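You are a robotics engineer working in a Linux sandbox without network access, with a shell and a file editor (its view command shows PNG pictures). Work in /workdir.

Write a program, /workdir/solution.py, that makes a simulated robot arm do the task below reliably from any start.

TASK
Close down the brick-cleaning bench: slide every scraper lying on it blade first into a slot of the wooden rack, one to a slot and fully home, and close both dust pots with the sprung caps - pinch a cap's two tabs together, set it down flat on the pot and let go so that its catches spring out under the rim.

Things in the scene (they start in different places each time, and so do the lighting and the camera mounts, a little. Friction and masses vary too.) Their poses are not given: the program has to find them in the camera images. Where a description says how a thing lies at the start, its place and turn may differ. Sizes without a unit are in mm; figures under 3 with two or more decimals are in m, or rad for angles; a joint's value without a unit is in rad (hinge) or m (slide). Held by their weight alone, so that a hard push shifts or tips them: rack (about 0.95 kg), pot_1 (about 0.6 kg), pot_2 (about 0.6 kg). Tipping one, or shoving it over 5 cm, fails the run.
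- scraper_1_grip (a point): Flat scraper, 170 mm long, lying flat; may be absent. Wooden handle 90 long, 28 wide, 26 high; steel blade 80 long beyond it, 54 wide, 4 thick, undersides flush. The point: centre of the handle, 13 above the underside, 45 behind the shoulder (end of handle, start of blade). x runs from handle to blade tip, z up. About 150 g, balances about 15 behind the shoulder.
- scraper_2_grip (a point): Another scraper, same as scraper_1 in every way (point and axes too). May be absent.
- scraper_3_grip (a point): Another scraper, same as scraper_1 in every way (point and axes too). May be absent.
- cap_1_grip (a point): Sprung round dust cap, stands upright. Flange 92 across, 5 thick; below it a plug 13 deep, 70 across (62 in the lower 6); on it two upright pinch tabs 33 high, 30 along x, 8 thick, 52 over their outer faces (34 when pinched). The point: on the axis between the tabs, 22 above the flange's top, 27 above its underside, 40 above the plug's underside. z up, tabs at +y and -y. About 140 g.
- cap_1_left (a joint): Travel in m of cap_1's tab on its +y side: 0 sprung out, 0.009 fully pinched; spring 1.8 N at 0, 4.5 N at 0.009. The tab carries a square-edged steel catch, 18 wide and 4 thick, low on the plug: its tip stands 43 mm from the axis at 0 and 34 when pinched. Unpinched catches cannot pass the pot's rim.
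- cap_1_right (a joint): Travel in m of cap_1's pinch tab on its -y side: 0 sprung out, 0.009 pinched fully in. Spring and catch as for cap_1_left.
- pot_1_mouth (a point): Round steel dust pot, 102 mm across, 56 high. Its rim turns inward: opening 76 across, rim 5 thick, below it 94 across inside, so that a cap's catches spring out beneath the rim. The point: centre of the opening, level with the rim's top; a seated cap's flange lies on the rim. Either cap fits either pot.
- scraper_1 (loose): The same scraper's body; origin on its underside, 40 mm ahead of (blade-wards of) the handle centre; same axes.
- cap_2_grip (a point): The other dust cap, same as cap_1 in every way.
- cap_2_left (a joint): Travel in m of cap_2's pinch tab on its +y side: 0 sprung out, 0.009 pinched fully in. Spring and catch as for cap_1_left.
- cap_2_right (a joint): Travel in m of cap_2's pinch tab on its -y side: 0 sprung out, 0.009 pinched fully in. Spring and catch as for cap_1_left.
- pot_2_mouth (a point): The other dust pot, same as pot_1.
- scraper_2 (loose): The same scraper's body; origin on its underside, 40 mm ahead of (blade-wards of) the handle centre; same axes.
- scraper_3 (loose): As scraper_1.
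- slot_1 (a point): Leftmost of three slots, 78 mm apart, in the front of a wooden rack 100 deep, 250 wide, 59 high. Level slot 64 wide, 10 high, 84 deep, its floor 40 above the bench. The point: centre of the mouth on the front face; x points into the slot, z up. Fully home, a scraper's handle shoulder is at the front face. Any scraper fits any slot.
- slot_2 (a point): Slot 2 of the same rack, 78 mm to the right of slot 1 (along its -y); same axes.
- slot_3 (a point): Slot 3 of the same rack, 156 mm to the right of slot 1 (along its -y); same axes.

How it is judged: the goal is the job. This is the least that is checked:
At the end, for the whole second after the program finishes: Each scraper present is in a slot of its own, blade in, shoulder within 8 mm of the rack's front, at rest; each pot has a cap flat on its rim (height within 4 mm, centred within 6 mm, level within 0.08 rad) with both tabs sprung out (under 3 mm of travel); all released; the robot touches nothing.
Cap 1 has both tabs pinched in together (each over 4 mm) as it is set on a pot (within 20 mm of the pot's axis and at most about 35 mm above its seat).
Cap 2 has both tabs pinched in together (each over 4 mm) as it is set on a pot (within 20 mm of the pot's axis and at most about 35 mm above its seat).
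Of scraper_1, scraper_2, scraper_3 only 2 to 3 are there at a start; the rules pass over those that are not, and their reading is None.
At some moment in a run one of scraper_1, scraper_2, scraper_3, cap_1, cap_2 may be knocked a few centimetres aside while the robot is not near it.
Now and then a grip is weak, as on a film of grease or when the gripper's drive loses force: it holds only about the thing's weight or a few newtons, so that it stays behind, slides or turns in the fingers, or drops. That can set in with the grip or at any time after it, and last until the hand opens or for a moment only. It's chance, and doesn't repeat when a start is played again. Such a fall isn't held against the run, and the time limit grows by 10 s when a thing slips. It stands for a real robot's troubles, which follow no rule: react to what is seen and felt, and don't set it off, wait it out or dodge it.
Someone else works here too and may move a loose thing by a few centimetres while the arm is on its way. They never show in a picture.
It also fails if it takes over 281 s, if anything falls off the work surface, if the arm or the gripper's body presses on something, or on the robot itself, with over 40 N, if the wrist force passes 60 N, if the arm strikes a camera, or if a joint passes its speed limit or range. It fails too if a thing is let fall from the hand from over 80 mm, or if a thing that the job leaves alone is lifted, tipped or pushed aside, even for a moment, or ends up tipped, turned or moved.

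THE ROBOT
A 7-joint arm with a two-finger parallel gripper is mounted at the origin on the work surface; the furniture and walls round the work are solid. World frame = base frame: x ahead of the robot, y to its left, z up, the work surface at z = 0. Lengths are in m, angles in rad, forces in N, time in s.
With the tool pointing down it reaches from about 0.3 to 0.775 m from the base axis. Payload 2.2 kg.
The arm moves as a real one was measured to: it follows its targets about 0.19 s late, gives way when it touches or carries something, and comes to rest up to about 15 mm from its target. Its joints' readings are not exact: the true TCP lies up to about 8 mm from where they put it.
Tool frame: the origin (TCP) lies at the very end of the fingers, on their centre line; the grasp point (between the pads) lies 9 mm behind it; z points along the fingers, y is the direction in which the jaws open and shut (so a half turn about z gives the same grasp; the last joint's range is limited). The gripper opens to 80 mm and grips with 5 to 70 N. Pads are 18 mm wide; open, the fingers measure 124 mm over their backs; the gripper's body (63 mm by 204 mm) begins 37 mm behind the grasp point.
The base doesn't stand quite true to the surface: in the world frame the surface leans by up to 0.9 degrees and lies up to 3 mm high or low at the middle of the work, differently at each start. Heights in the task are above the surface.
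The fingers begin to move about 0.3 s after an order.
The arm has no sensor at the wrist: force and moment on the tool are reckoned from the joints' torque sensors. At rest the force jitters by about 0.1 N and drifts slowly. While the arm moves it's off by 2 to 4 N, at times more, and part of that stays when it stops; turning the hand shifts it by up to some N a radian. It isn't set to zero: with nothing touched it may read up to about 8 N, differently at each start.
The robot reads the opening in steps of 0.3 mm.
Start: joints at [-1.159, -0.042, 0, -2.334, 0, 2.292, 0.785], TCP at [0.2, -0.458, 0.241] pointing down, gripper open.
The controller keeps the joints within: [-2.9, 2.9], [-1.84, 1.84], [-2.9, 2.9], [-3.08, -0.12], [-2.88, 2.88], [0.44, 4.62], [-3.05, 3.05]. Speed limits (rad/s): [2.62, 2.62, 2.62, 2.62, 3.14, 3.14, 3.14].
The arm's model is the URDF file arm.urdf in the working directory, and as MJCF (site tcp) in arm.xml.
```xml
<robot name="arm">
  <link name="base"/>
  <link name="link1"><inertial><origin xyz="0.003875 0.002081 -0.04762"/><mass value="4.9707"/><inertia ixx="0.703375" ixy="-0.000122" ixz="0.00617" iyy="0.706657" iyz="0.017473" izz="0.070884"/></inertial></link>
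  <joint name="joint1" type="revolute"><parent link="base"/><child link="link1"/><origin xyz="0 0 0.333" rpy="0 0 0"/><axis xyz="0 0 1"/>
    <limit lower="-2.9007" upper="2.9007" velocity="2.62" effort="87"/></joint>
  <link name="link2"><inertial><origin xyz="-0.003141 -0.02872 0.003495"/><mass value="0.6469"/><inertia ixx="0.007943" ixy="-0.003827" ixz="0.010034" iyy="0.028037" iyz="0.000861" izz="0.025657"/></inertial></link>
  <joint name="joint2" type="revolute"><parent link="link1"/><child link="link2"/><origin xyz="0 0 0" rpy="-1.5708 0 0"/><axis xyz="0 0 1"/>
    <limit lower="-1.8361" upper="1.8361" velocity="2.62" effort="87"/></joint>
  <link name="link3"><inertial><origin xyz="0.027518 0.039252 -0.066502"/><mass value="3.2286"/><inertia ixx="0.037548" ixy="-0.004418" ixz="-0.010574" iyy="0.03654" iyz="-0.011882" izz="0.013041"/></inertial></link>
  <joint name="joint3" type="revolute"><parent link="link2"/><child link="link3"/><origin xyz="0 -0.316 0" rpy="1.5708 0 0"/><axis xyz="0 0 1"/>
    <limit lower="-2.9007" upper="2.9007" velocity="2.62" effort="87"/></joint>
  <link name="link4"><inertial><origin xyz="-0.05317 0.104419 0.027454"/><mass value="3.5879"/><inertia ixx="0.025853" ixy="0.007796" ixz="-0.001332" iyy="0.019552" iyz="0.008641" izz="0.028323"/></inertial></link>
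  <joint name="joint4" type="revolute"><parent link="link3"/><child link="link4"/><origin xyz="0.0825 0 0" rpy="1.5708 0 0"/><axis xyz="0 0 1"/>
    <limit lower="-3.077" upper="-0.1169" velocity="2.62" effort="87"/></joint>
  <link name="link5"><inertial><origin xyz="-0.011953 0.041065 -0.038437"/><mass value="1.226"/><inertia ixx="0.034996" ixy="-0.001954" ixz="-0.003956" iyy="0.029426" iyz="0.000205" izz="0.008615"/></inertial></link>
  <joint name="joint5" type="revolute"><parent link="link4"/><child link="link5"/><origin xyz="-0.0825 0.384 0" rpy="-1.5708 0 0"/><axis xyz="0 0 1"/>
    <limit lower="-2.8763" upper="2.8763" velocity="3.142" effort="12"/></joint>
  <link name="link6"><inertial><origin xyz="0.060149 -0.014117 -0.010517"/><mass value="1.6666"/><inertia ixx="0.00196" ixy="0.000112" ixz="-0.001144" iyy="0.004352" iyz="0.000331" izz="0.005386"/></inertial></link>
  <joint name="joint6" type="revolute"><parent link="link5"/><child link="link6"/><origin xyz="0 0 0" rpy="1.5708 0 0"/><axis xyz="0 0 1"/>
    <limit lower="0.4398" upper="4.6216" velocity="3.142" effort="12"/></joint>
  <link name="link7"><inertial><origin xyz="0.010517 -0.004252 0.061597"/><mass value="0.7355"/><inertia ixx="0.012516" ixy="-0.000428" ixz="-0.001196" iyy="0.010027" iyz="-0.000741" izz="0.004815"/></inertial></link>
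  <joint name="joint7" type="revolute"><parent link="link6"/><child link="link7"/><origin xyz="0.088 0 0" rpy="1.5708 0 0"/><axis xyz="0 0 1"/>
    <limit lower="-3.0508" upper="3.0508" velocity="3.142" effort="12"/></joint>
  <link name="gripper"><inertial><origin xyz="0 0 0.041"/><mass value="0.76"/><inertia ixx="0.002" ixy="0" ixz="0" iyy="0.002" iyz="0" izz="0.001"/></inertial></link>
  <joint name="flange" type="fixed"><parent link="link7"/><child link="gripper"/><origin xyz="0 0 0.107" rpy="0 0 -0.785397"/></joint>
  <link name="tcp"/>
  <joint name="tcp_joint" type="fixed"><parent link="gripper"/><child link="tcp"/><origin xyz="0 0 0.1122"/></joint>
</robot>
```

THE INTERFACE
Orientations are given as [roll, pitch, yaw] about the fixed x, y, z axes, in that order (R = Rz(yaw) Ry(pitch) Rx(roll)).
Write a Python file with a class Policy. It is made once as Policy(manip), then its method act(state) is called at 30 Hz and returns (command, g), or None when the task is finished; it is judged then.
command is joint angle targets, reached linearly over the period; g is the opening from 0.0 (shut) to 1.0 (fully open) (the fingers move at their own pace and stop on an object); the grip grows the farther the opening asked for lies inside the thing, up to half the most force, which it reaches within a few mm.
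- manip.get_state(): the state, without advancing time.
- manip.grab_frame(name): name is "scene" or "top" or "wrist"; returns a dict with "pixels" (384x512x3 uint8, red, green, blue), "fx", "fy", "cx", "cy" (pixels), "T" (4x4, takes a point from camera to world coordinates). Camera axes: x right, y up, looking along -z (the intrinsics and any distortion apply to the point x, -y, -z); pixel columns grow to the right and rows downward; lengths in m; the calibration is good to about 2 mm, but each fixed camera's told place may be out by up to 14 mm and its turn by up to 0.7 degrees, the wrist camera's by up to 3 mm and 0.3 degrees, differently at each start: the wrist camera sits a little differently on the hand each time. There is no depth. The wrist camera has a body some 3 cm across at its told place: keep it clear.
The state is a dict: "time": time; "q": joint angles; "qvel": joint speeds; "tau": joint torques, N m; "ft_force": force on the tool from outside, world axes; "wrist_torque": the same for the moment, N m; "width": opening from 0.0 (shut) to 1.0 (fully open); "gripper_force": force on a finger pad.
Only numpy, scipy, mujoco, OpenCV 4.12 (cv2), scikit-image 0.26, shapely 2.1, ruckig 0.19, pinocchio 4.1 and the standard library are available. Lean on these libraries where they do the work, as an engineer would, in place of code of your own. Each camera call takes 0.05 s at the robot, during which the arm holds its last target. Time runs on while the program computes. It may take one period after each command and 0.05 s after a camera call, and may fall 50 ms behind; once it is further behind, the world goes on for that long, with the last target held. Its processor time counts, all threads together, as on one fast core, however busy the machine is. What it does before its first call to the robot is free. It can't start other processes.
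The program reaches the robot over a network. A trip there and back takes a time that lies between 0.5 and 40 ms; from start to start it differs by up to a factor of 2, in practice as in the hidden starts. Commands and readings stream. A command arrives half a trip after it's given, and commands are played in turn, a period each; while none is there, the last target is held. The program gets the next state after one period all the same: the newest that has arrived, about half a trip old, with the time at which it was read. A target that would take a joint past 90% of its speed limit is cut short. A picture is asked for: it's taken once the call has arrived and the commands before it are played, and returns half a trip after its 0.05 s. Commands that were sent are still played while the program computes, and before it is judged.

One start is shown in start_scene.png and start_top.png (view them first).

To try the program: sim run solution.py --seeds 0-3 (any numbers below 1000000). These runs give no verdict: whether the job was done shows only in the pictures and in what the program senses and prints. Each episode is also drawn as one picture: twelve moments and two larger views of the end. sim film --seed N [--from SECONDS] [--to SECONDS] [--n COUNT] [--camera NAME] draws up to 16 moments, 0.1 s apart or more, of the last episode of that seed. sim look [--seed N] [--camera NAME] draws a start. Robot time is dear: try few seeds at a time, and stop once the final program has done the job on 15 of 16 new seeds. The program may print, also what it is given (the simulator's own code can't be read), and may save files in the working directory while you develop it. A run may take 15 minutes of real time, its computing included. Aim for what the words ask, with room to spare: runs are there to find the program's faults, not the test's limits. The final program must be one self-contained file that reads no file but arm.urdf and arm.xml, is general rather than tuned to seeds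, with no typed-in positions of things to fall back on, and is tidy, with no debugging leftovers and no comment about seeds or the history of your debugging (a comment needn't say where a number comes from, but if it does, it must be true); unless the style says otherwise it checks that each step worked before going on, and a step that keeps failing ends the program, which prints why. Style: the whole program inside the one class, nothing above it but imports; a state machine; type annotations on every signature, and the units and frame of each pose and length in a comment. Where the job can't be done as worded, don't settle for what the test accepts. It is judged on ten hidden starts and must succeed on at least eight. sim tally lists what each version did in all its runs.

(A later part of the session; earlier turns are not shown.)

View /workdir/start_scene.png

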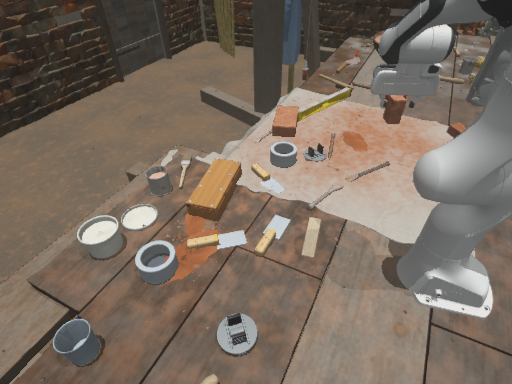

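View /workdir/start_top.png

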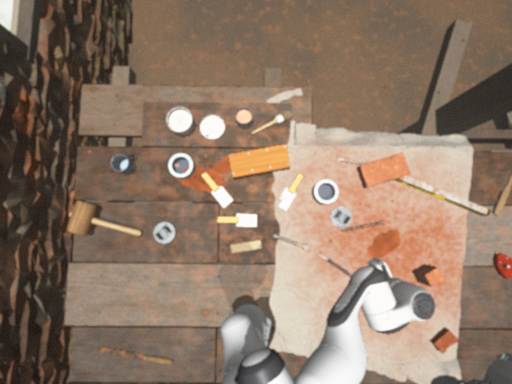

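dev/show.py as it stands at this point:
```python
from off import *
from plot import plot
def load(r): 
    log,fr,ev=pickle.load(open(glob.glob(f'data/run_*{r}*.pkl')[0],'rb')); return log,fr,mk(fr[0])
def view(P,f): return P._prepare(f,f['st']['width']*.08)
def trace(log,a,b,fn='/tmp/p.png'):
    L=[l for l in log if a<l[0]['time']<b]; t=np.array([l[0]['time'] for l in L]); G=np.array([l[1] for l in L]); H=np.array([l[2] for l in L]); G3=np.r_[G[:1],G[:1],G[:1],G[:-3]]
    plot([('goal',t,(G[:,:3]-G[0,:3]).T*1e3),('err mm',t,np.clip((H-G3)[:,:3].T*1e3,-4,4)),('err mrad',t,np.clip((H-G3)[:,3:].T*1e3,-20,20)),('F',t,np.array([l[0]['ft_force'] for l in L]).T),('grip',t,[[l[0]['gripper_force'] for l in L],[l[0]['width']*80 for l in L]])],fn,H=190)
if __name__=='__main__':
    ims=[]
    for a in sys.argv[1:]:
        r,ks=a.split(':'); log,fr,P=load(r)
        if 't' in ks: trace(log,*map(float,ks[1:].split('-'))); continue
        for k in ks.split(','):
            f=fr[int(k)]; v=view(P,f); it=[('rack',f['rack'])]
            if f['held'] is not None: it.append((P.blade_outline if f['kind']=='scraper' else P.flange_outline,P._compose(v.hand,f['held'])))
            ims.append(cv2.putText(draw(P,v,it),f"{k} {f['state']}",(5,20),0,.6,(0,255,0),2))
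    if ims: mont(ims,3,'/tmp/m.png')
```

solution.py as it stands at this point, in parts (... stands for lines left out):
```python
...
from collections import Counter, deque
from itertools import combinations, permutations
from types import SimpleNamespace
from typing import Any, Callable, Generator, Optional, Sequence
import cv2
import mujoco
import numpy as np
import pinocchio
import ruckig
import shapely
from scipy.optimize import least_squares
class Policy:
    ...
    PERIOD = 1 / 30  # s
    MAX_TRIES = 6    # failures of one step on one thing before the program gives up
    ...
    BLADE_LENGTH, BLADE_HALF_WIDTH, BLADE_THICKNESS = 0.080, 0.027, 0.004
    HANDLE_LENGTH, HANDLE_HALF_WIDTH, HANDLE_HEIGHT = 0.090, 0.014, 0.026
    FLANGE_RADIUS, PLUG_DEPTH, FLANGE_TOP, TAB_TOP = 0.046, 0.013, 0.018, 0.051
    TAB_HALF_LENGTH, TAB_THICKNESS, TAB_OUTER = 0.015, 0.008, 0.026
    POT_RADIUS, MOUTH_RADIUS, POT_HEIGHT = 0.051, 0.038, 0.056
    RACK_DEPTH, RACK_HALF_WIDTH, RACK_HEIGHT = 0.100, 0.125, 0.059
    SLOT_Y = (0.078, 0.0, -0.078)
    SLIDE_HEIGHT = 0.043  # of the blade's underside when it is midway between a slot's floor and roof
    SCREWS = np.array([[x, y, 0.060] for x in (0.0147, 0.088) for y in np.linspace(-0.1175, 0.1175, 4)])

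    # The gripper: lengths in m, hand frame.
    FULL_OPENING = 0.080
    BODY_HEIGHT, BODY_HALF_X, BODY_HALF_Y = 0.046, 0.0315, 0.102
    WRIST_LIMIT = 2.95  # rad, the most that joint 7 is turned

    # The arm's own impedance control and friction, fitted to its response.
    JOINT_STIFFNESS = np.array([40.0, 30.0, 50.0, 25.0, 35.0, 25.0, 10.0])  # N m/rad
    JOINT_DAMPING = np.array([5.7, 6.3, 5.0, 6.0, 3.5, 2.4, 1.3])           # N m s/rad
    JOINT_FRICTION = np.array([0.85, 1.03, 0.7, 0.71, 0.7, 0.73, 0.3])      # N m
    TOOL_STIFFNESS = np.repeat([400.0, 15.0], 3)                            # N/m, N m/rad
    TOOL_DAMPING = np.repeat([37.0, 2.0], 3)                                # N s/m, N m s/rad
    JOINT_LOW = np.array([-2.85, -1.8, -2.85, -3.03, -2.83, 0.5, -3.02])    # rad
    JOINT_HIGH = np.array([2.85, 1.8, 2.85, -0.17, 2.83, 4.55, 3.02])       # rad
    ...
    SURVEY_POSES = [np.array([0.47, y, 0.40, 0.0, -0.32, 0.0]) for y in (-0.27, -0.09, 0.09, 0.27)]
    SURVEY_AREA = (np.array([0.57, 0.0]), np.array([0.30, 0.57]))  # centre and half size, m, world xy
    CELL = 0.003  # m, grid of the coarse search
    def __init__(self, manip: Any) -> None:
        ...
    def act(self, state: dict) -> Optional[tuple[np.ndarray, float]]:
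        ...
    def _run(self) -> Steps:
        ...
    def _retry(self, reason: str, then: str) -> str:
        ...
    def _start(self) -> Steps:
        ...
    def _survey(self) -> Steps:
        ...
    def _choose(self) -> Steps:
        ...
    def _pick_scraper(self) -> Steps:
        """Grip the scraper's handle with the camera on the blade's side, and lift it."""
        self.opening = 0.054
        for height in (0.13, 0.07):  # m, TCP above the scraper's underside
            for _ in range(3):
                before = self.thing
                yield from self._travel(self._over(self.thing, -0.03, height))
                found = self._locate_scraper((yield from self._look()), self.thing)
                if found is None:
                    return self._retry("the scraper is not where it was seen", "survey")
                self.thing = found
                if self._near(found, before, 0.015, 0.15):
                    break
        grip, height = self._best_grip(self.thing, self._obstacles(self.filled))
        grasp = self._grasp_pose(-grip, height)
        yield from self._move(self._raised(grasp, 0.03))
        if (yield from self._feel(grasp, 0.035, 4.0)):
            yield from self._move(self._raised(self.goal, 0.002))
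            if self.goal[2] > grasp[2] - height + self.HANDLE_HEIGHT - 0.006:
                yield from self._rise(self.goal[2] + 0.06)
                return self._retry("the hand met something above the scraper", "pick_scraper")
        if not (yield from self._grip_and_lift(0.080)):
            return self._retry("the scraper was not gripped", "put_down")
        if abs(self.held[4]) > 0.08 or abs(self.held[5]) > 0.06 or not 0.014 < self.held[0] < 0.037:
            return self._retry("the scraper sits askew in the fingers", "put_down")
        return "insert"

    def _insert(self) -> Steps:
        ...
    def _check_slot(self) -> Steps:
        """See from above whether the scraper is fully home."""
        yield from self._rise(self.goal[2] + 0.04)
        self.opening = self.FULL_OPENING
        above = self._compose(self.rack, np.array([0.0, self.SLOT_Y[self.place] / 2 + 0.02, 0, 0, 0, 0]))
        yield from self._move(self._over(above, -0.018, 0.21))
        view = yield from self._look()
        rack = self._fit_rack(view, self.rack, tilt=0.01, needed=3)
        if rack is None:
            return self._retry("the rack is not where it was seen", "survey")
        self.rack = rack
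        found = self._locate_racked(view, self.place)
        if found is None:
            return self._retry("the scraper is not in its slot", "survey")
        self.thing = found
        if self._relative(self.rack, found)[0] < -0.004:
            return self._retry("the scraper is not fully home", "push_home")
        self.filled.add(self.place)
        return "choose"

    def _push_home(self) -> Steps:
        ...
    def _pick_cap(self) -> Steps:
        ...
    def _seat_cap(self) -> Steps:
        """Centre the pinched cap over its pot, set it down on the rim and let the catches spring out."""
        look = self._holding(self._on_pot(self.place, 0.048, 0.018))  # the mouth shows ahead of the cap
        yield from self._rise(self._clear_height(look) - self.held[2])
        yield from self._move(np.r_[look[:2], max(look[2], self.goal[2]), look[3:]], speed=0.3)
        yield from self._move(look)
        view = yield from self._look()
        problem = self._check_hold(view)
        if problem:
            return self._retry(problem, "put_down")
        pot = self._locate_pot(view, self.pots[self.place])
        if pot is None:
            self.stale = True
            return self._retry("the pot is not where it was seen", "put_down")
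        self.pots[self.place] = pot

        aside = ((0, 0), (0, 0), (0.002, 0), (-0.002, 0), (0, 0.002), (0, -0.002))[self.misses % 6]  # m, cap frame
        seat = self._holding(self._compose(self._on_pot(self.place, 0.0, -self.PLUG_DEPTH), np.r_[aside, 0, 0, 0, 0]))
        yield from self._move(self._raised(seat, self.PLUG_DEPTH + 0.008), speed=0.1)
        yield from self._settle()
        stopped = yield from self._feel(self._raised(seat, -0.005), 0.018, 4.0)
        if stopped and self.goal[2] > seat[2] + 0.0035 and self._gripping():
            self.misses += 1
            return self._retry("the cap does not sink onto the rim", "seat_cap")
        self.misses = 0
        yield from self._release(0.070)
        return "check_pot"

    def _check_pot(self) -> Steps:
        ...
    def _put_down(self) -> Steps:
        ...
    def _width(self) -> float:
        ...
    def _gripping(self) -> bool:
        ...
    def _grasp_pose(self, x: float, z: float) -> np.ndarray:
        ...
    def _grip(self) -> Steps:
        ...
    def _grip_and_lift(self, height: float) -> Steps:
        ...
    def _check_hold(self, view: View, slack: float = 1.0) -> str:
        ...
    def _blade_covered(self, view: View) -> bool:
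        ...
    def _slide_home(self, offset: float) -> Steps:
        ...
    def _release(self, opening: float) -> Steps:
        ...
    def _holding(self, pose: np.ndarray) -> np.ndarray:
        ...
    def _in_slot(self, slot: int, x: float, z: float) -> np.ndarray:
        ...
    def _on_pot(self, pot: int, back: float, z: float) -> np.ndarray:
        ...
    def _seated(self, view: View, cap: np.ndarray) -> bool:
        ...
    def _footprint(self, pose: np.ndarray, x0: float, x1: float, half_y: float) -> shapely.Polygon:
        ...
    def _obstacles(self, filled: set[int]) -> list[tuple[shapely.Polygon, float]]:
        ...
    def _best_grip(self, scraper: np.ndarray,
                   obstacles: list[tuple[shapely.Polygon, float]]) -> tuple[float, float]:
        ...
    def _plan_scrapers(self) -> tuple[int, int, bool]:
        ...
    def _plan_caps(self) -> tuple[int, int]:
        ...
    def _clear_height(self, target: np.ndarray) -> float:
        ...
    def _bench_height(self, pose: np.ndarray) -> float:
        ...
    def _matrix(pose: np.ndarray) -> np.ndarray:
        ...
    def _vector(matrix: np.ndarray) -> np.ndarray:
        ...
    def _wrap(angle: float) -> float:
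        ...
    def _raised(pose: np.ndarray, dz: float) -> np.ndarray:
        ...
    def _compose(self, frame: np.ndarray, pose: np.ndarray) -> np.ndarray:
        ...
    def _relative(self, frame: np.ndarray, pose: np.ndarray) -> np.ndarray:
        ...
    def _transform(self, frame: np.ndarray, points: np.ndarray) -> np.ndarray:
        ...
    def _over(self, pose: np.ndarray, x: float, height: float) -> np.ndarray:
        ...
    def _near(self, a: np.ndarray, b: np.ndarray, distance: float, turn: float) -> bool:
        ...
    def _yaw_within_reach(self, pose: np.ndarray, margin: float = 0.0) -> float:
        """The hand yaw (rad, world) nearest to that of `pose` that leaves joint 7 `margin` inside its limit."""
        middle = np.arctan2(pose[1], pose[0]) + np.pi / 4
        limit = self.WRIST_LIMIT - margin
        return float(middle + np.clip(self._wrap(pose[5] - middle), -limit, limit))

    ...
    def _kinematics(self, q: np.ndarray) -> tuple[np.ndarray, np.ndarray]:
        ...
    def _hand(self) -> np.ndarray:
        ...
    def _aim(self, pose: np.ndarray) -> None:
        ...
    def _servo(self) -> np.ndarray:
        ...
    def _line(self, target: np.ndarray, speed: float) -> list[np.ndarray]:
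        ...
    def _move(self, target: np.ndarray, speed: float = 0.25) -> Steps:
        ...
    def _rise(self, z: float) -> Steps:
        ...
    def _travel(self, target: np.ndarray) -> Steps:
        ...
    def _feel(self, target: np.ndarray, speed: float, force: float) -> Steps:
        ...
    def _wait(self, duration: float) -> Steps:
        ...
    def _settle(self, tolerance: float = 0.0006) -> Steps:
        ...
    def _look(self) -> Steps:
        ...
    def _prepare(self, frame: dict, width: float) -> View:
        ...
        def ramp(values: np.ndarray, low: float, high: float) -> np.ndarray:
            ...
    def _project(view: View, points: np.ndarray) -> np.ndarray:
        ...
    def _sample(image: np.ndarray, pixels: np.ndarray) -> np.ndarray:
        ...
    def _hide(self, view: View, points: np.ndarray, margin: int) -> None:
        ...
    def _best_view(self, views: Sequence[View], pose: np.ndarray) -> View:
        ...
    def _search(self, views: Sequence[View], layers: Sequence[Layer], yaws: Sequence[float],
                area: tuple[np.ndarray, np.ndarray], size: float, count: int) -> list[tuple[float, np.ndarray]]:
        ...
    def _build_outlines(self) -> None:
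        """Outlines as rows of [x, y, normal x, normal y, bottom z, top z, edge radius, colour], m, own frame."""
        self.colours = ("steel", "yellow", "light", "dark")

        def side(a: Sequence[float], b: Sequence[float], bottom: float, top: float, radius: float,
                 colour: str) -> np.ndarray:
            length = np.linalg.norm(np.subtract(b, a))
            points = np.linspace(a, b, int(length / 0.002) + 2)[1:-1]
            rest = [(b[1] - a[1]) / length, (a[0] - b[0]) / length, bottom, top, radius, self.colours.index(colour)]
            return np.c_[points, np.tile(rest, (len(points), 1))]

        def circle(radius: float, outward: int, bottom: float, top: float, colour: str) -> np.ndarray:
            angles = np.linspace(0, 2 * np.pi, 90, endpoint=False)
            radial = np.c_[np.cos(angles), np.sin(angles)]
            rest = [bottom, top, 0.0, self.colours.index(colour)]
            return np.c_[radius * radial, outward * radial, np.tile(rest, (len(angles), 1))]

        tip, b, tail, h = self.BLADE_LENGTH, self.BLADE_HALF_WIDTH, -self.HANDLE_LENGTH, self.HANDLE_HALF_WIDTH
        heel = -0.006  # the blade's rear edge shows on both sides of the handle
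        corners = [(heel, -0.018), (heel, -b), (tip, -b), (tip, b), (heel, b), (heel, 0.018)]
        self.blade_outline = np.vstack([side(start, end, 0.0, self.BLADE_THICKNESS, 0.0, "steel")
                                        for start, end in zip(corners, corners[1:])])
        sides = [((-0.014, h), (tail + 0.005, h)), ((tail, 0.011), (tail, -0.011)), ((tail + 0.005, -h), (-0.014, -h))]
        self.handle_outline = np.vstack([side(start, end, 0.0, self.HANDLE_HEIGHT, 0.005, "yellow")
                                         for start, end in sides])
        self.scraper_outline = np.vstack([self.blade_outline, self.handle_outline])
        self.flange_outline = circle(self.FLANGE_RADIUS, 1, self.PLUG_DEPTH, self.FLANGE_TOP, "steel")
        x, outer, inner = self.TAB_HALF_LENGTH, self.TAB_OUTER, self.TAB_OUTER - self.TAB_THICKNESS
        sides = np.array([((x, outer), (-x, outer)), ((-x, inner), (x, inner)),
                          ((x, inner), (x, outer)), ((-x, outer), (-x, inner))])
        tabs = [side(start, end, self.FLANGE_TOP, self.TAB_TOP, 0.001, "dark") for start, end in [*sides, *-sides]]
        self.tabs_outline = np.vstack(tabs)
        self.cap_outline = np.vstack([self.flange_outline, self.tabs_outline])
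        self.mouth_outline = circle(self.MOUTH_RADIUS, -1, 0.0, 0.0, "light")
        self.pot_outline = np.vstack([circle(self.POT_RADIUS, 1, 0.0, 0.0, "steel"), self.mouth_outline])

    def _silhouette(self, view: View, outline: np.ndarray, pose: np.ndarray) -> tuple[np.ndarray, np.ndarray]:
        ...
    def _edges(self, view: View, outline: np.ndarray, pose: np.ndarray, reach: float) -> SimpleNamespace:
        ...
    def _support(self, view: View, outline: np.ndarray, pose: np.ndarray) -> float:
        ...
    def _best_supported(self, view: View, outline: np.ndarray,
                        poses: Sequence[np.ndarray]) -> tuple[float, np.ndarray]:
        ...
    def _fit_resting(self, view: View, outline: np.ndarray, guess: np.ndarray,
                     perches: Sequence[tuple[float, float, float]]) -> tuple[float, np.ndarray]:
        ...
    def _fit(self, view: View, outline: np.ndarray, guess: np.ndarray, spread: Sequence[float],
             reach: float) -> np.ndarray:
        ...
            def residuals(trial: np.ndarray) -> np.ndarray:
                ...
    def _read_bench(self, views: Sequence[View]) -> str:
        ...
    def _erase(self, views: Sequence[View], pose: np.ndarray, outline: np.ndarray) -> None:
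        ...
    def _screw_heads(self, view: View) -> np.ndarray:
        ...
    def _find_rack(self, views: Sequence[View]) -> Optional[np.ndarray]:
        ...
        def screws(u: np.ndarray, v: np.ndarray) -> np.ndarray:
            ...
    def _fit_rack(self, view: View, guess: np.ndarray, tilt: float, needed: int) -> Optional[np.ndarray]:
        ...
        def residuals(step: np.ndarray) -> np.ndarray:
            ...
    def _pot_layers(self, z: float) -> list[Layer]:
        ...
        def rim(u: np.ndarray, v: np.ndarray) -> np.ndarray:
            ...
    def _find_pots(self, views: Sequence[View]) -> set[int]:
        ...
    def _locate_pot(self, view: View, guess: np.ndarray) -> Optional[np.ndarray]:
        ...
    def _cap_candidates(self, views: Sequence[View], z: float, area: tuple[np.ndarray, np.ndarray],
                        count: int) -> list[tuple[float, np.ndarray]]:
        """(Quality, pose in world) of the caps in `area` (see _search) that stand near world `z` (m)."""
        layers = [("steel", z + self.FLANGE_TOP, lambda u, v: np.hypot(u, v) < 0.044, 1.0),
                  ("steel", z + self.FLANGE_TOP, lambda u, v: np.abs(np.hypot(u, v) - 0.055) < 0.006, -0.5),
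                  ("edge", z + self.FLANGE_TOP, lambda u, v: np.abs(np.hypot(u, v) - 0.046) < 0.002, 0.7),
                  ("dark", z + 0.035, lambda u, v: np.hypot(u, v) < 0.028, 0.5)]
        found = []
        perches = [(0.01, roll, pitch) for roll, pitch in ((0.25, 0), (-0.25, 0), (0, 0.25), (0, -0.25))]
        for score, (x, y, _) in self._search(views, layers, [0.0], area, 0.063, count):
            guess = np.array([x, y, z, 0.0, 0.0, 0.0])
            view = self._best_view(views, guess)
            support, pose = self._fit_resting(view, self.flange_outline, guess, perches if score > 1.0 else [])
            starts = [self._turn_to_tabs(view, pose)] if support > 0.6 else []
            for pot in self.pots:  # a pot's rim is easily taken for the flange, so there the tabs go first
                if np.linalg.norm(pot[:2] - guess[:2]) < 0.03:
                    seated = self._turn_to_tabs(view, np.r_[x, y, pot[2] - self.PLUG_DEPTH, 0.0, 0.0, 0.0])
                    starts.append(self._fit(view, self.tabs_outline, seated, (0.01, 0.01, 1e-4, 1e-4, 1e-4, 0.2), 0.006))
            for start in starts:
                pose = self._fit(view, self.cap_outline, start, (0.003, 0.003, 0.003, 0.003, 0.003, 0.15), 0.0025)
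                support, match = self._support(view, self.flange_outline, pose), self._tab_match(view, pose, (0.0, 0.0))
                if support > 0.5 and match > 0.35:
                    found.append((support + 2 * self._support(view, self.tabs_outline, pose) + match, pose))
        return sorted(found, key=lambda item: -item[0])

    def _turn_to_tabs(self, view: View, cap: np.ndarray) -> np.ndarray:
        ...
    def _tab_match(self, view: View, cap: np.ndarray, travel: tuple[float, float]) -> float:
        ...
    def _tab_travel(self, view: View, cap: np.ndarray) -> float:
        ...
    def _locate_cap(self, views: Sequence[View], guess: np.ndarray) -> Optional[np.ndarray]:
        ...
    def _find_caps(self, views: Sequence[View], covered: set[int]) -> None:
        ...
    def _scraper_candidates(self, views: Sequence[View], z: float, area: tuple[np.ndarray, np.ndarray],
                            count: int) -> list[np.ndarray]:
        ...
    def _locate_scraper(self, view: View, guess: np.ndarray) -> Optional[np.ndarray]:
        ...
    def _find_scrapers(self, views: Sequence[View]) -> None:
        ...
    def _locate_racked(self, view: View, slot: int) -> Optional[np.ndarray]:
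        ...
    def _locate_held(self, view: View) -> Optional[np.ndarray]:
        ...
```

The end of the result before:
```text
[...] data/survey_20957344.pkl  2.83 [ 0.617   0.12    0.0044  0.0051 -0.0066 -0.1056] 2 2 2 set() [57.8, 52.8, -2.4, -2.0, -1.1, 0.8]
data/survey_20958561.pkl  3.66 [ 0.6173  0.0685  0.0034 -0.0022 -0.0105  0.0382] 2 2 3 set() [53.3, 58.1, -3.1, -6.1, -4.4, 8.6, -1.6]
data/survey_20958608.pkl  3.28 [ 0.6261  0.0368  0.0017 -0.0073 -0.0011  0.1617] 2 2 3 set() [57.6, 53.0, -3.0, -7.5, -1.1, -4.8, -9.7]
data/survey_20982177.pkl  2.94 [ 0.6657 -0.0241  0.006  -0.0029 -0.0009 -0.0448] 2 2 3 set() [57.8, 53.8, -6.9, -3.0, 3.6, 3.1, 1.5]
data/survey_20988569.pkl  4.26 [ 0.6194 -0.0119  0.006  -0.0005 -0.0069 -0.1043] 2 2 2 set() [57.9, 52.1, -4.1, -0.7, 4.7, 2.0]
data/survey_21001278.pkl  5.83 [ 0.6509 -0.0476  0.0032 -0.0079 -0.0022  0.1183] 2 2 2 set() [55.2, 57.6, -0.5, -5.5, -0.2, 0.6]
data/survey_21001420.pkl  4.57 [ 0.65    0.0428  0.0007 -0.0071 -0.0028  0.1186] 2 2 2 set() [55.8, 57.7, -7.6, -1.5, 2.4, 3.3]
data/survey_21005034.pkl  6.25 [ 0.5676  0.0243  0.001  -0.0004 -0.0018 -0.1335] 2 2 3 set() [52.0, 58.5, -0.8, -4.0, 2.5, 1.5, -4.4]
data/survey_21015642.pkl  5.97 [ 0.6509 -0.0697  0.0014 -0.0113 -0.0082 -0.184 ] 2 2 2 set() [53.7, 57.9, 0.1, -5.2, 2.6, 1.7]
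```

```bash
cd /workdir; cat > dev/off7.py <<'EOF'
from show import *
for r in sys.argv[1:]:
    log,fr,P=load(r)
    for k,f in enumerate(fr):
        if f['state']=='check_pot':
            P.pots=f['pots']; P.place=f['place']; v=view(P,f); g=P._on_pot(P.place,0,-.013)
            c=P._cap_candidates([v],g[2],(g[:2],np.full(2,.06)),2)
            if not c: print(k,'none'); continue
            p=c[0][1]; rim=P._fit(v,P.pot_outline[:90],g+[0,0,.013,0,0,0],(.005,.005,.003,1e-4,1e-4,1e-4),.003)
            print(k,'cap-old',P._relative(g,p)[:3]*1e3,'rim-old',(P._relative(g,rim)[:3]-[0,0,.013])*1e3,'cap-rim',(P._relative(rim,p)[:3]+[0,0,.013])*1e3,P._support(v,P.pot_outline[:90],rim))
EOF
python dev/off7.py 217 843
```

```text
30 cap-old [ 2.6512 -1.1287 -0.9715] rim-old [ 0.2963 -1.4343  0.2385] cap-rim [ 2.3549  0.3056 -1.21  ] 0.9777777777777777
39 cap-old [ 1.7607 -1.1631 -0.8728] rim-old [ 0.2843 -1.6085  0.3762] cap-rim [ 1.4764  0.4453 -1.2489] 0.9777777777777777
47 cap-old [ 2.6766 -1.115  -0.8309] rim-old [ 0.2679 -1.5485  0.2562] cap-rim [ 2.4087  0.4334 -1.0871] 0.9777777777777777
55 cap-old [ 1.6754 -3.6494 -1.099 ] rim-old [ 0.3009 -1.7062  0.3427] cap-rim [ 1.3745 -1.9432 -1.4417] 0.9777777777777777
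63 cap-old [ 2.6167 -1.1796 -0.8306] rim-old [ 0.2559 -1.5404  0.2592] cap-rim [ 2.3609  0.3608 -1.0898] 0.9555555555555556
72 cap-old [ 2.5112 -1.1238 -0.6925] rim-old [ 0.2276 -1.5956  0.3214] cap-rim [ 2.2837  0.4718 -1.0139] 0.9666666666666667
23 cap-old [ 1.8327 -1.6279 -0.0602] rim-old [ 0.1009 -1.4838 -0.1066] cap-rim [ 1.7317 -0.1442  0.0465] 1.0
31 cap-old [ 1.853  -1.6724 -0.0703] rim-old [ 0.0129 -1.6072 -0.1552] cap-rim [ 1.8402 -0.0653  0.0849] 1.0
39 cap-old [ 1.8522 -1.6641  0.0143] rim-old [-0.0357 -1.5994 -0.1573] cap-rim [ 1.8879 -0.0647  0.1716] 1.0
47 cap-old [ 2.6804 -1.5815 -0.0849] rim-old [-0.0112 -1.5684 -0.2604] cap-rim [ 2.6916 -0.0131  0.1756] 1.0
55 cap-old [ 1.8473 -1.4094 -0.0742] rim-old [-0.0072 -1.577  -0.1755] cap-rim [1.8545 0.1676 0.1013] 1.0
64 cap-old [ 1.9679 -1.6    -0.1477] rim-old [-0.005  -1.576  -0.1103] cap-rim [ 1.973  -0.024  -0.0374] 1.0
```

```bash
cd /workdir; python - <<'EOF'
exec(open('dev/ed.py').read())
rep('''                support, match = self._support(view, self.flange_outline, pose), self._tab_match(view, pose, (0.0, 0.0))
                if support > 0.5 and match > 0.35:
                    found.append((support + 2 * self._support(view, self.tabs_outline, pose) + match, pose))
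''','''                match = self._tab_match(view, pose, (0.0, 0.0))
                quality = (self._support(view, self.flange_outline, pose)
                           + 2 * self._support(view, self.tabs_outline, pose) + match)
                if quality > 2.0 and match > 0.35:
                    found.append((quality, pose))
''')
rep('''        self.pot_outline = np.vstack([circle(self.POT_RADIUS, 1, 0.0, 0.0, "steel"), self.mouth_outline])''','''        self.rim_outline = circle(self.POT_RADIUS, 1, 0.0, 0.0, "steel")
        self.pot_outline = np.vstack([self.rim_outline, self.mouth_outline])''')
rep('''        self.thing = found
        if not self._seated''','''        self.thing = found
        rim = self._fit(view, self.rim_outline, self.pots[self.place], (0.005, 0.005, 0.001, 1e-4, 1e-4, 1e-4), 0.004)
        if self._support(view, self.rim_outline, rim) > 0.8:
            self.pots[self.place] = rim
        if not self._seated''')
rep("self._on_pot(self.place, 0.0, -self.PLUG_DEPTH), np.r_[aside","self._on_pot(self.place, self.OVERREACH, -self.PLUG_DEPTH), np.r_[aside")
rep("    WRIST_LIMIT","    OVERREACH = 0.0015  # how much farther from the base than aimed the hand sets a cap down\n    WRIST_LIMIT")
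EOF
cat >> dev/wrap.txt <<'EOF'
    def _seated(s,v,c): r=super()._seated(v,c); s.say('  seated',r,s._relative(s._on_pot(s.place,0,-.013),c)); return r
    MAX_TRIES=4
EOF
python dev/off.py | cut -c1-100; mv data/run_* data/old; cat solution.py dev/wrap.txt > dev/dbg.py; time sim run dev/dbg.py --seeds 6-9; grep -h "seated\|RETRY\|racked\|feel True\|bench" data/run_*.txt
```

```text
data/close_20898271.pkl  3.96 [ 0.6366  0.0253  0.0007 -0.0057  0.0036  0.1867] 2 2 3 set() [58.2, 5
data/survey_20956723.pkl  3.17 [ 0.626  -0.0025  0.0026 -0.001  -0.0061 -0.1625] 2 2 3 set() [50.5, 
data/survey_20957344.pkl  3.61 [ 0.617   0.12    0.0044  0.0051 -0.0066 -0.1056] 2 2 2 set() [57.8, 
data/survey_20958561.pkl  3.02 [ 0.6173  0.0685  0.0034 -0.0022 -0.0105  0.0382] 2 2 3 set() [53.3, 
data/survey_20958608.pkl  3.71 [ 0.6261  0.0368  0.0017 -0.0073 -0.0011  0.1617] 2 2 3 set() [57.6, 
data/survey_20982177.pkl  4.04 [ 0.6657 -0.0241  0.006  -0.0029 -0.0009 -0.0448] 2 2 3 set() [57.8, 
data/survey_20988569.pkl  4.26 [ 0.6194 -0.0119  0.006  -0.0005 -0.0069 -0.1043] 2 2 2 set() [57.9, 
data/survey_21001278.pkl  4.93 [ 0.6509 -0.0476  0.0032 -0.0079 -0.0022  0.1183] 2 2 2 set() [55.2, 
data/survey_21001420.pkl  4.03 [ 0.65    0.0428  0.0007 -0.0071 -0.0028  0.1186] 2 2 2 set() [55.8, 
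data/survey_21005034.pkl  4.45 [ 0.5676  0.0243  0.001  -0.0004 -0.0018 -0.1335] 2 2 3 set() [52.0, 
data/survey_21015642.pkl  5.04 [ 0.6509 -0.0697  0.0014 -0.0113 -0.0082 -0.184 ] 2 2 2 set() [53.7, 
seed 6: ran (145.92 s, 7.08 s of it while the program computed)
  peaks (forces smoothed over 0.04 s; joint_speed as a share of its limit): {'wrist_N': 8.05, 'joint_speed': 0.48}; upsets: ['scraper_1 knocked at 20.4 s']
  printed:
    data/run_24261_251.pkl
    Recovering at 22 s: the thing has slipped in the fingers.
    Done: 3 scrapers racked and 2 pots closed.
seed 7: ran (204.27 s, 16.73 s of it while the program computed)
  peaks (forces smoothed over 0.04 s; joint_speed as a share of its limit): {'wrist_N': 10.62, 'joint_speed': 0.7}; upsets: ['scraper_3 knocked at 33.6 s']
  printed:
    data/run_24261_346.pkl
    Recovering at 41 s: the scraper was not gripped.
    Recovering at 111 s: the scraper is not where it was seen.
    Recovering at 120 s: a scraper was not found.
    Recovering at 128 s: a scraper was not found.
    Recovering at 145 s: the scraper was not gripped.
    Recovering at 157 s: the scraper was not gripped.
    Recovering at 167 s: the scraper sits askew in the fingers.
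    Recovering at 187 s: the scraper was not gripped.
    Giving up at 200 s: the scraper was not gripped (4 times).
seed 8: ran (111.35 s, 8.39 s of it while the program computed)
  peaks (forces smoothed over 0.04 s; joint_speed as a share of its limit): {'wrist_N': 5.77, 'joint_speed': 0.61}; upsets: ['cap_2 knocked at 16.1 s', 'scraper_1 was moved 16 mm at 39.2 s']
  printed:
    data/run_24261_685.pkl
    Done: 2 scrapers racked and 2 pots closed.
seed 9: ran (106.25 s, 6.92 s of it while the program computed)
  peaks (forces smoothed over 0.04 s; joint_speed as a share of its limit): {'wrist_N': 7.79, 'joint_speed': 0.43}; upsets: ['scraper_1 was moved 22 mm at 12.6 s', 'cap_2 knocked at 40.5 s']
  printed:
    data/run_24261_526.pkl
    Done: 2 scrapers racked and 2 pots closed.
seed 6 drawn, picture: /workdir/pics/film_22_6.png
seed 7 drawn, picture: /workdir/pics/film_22_7.png
seed 8 drawn, picture: /workdir/pics/film_22_8.png
seed 9 drawn, picture: /workdir/pics/film_22_9.png
4 run
7.8 f4   bench 3 2 set() set()
22.1 f8 RETRY the thing has slipped in the fingers
26.9 f8   feel True [ 1.   0.6 11. ] [-0.7, 0.4, 7.2]
50.7 f15   racked 0 [ -0.3  77.3  39.9  -0.  -83.3   0.5]
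77.5 f22   racked 1 [ -0.4  -0.4  39.8  -0.3 -83.7   3.9]
98.5 f29   feel True [-2.1  0.1 -0.5] [-2.8, 0.1, 0.8]
101.6 f30   racked 2 [  0.9 -78.3  40.    0.5 -83.5  -7.3]
115.7 f34   feel True [ 0.3 -0.   4.8] [-1.3, -0.0, 3.5]
118.4 f35   seated True [ 1.   0.8 -0.4 -0.9 -0.5  2.5]
133.6 f39   feel True [0.4 0.3 4.1] [-0.9, -1.3, 4.7]
136.3 f40   seated True [ 0.4  0.5 -2.2  0.2 -0.9  2.8]
143.9 f44   racked 0 [  4.5  79.9  40.3   0.2 -75.1  -2.2]
143.9 f44   racked 1 [  0.7  -0.4  40.    0.5 -75.   -5.4]
143.9 f44   racked 2 [  0.4 -78.1  40.   -0.2 -75.    2.1]
143.9 f44   bench 0 0 {0, 1, 2} {0, 1}
7.8 f4   bench 2 2 set() set()
31.5 f11   racked 1 [ -0.5  -0.1  40.   -0.2 -83.3   1.9]
40.8 f14 RETRY the scraper was not gripped
65.2 f21   racked 0 [ -0.9  78.2  39.7   0.3 -83.7  -0.3]
79.3 f25   feel True [-0.1 -0.1  3.8] [-0.1, 0.6, 0.4]
82.0 f26   seated True [-0.1  0.2  1.9  0.4  0.4  8.2]
97.6 f30   feel True [ 0.8 -0.4  4.4] [-0.3, 0.6, 5.2]
100.3 f31   seated True [ 1.6  0.3  0.5  0.6 -0.6  3. ]
107.7 f35   racked 0 [ -0.5  77.6  39.9   0.2 -75.1  -2.7]
107.7 f35   racked 1 None
107.7 f35   bench 1 0 {0} {0, 1}
111.2 f36 RETRY the scraper is not where it was seen
119.0 f40   racked 0 [  0.7  78.1  40.    0.  -75.1   3.1]
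119.0 f40   racked 1 None
119.0 f40   bench 0 0 {0} {0, 1}
120.4 f40 RETRY a scraper was not found
126.7 f44   racked 0 [ -0.3  77.9  39.9   0.1 -75.2  -1.5]
126.7 f44   racked 1 None
126.7 f44   bench 0 0 {0} {0, 1}
127.6 f44 RETRY a scraper was not found
133.5 f48   racked 0 [ -0.4  77.6  39.9   0.2 -75.1  -2.4]
133.5 f48   racked 1 None
133.5 f48   bench 1 0 {0} {0, 1}
145.2 f51 RETRY the scraper was not gripped
147.0 f51   feel True [ 0.6 -0.4 51.7] [-1.3, 0.5, 4.8]
157.2 f55 RETRY the scraper was not gripped
166.8 f58 RETRY the scraper sits askew in the fingers
175.9 f62   racked 0 [  1.1  77.9  40.   -0.4 -75.1   4.8]
175.9 f62   racked 1 None
175.9 f62   bench 1 0 {0} {0, 1}
186.6 f65 RETRY the scraper was not gripped
188.8 f65   feel True [-2.  -0.  15.1] [-5.2, -1.0, 7.4]
199.9 f69 RETRY the scraper was not gripped
202.1 f69   feel True [-2.1 -0.3 14.3] [-3.6, 0.0, 5.6]
8.0 f4   bench 2 2 set() set()
36.6 f12   racked 2 [ -0.8 -76.8  40.    0.1 -83.3  -1.1]
58.8 f19   racked 0 [ -0.7  77.   39.8   0.3 -83.5  -1.2]
73.1 f23   feel True [0.5 0.2 4.2] [0.2, -0.7, 3.9]
75.8 f24   seated True [ 1.4  0.3 -0.5 -1.5 -0.6  1.3]
93.0 f29   feel True [ 0.5 -0.2  5.7] [-1.2, 0.0, 4.5]
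95.7 f30   seated True [  1.9   0.4   1.   -0.9  -0.3 -43.4]
103.2 f34   racked 0 [ -0.1  77.3  39.9  -0.1 -75.1   3.3]
103.2 f34   racked 2 [ -3.1 -79.3  39.7   0.2 -83.4  -0.3]
103.2 f34   bench 0 0 {0, 2} {0, 1}
7.8 f4   bench 2 2 set() set()
38.1 f11   racked 1 [ -0.8  -0.5  39.6   0.1 -83.8  -1.2]
63.2 f19   racked 2 [ -1.2 -78.9  39.7  -0.1 -83.8  -3.5]
79.0 f24   feel True [ 0.6 -0.4  4. ] [-1.3, 0.4, 4.5]
81.8 f25   seated True [ 1.6  0.8  0.8 -0.2 -0.4 -4.2]
97.3 f29   feel True [0.6 0.3 3.8] [-1.5, -0.4, 3.9]
100.1 f30   seated True [ 0.6  0.5 -1.2 -0.9 -0.7  1. ]
107.9 f34   racked 1 [ -0.    0.2  39.9  -0.2 -75.1   6.4]
107.9 f34   racked 2 [ -1.2 -78.6  39.9   0.6 -75.   -7. ]
107.9 f34   bench 0 0 {1, 2} {0, 1}

real	8m24.737s
user	0m0.049s
sys	0m0.008s
```

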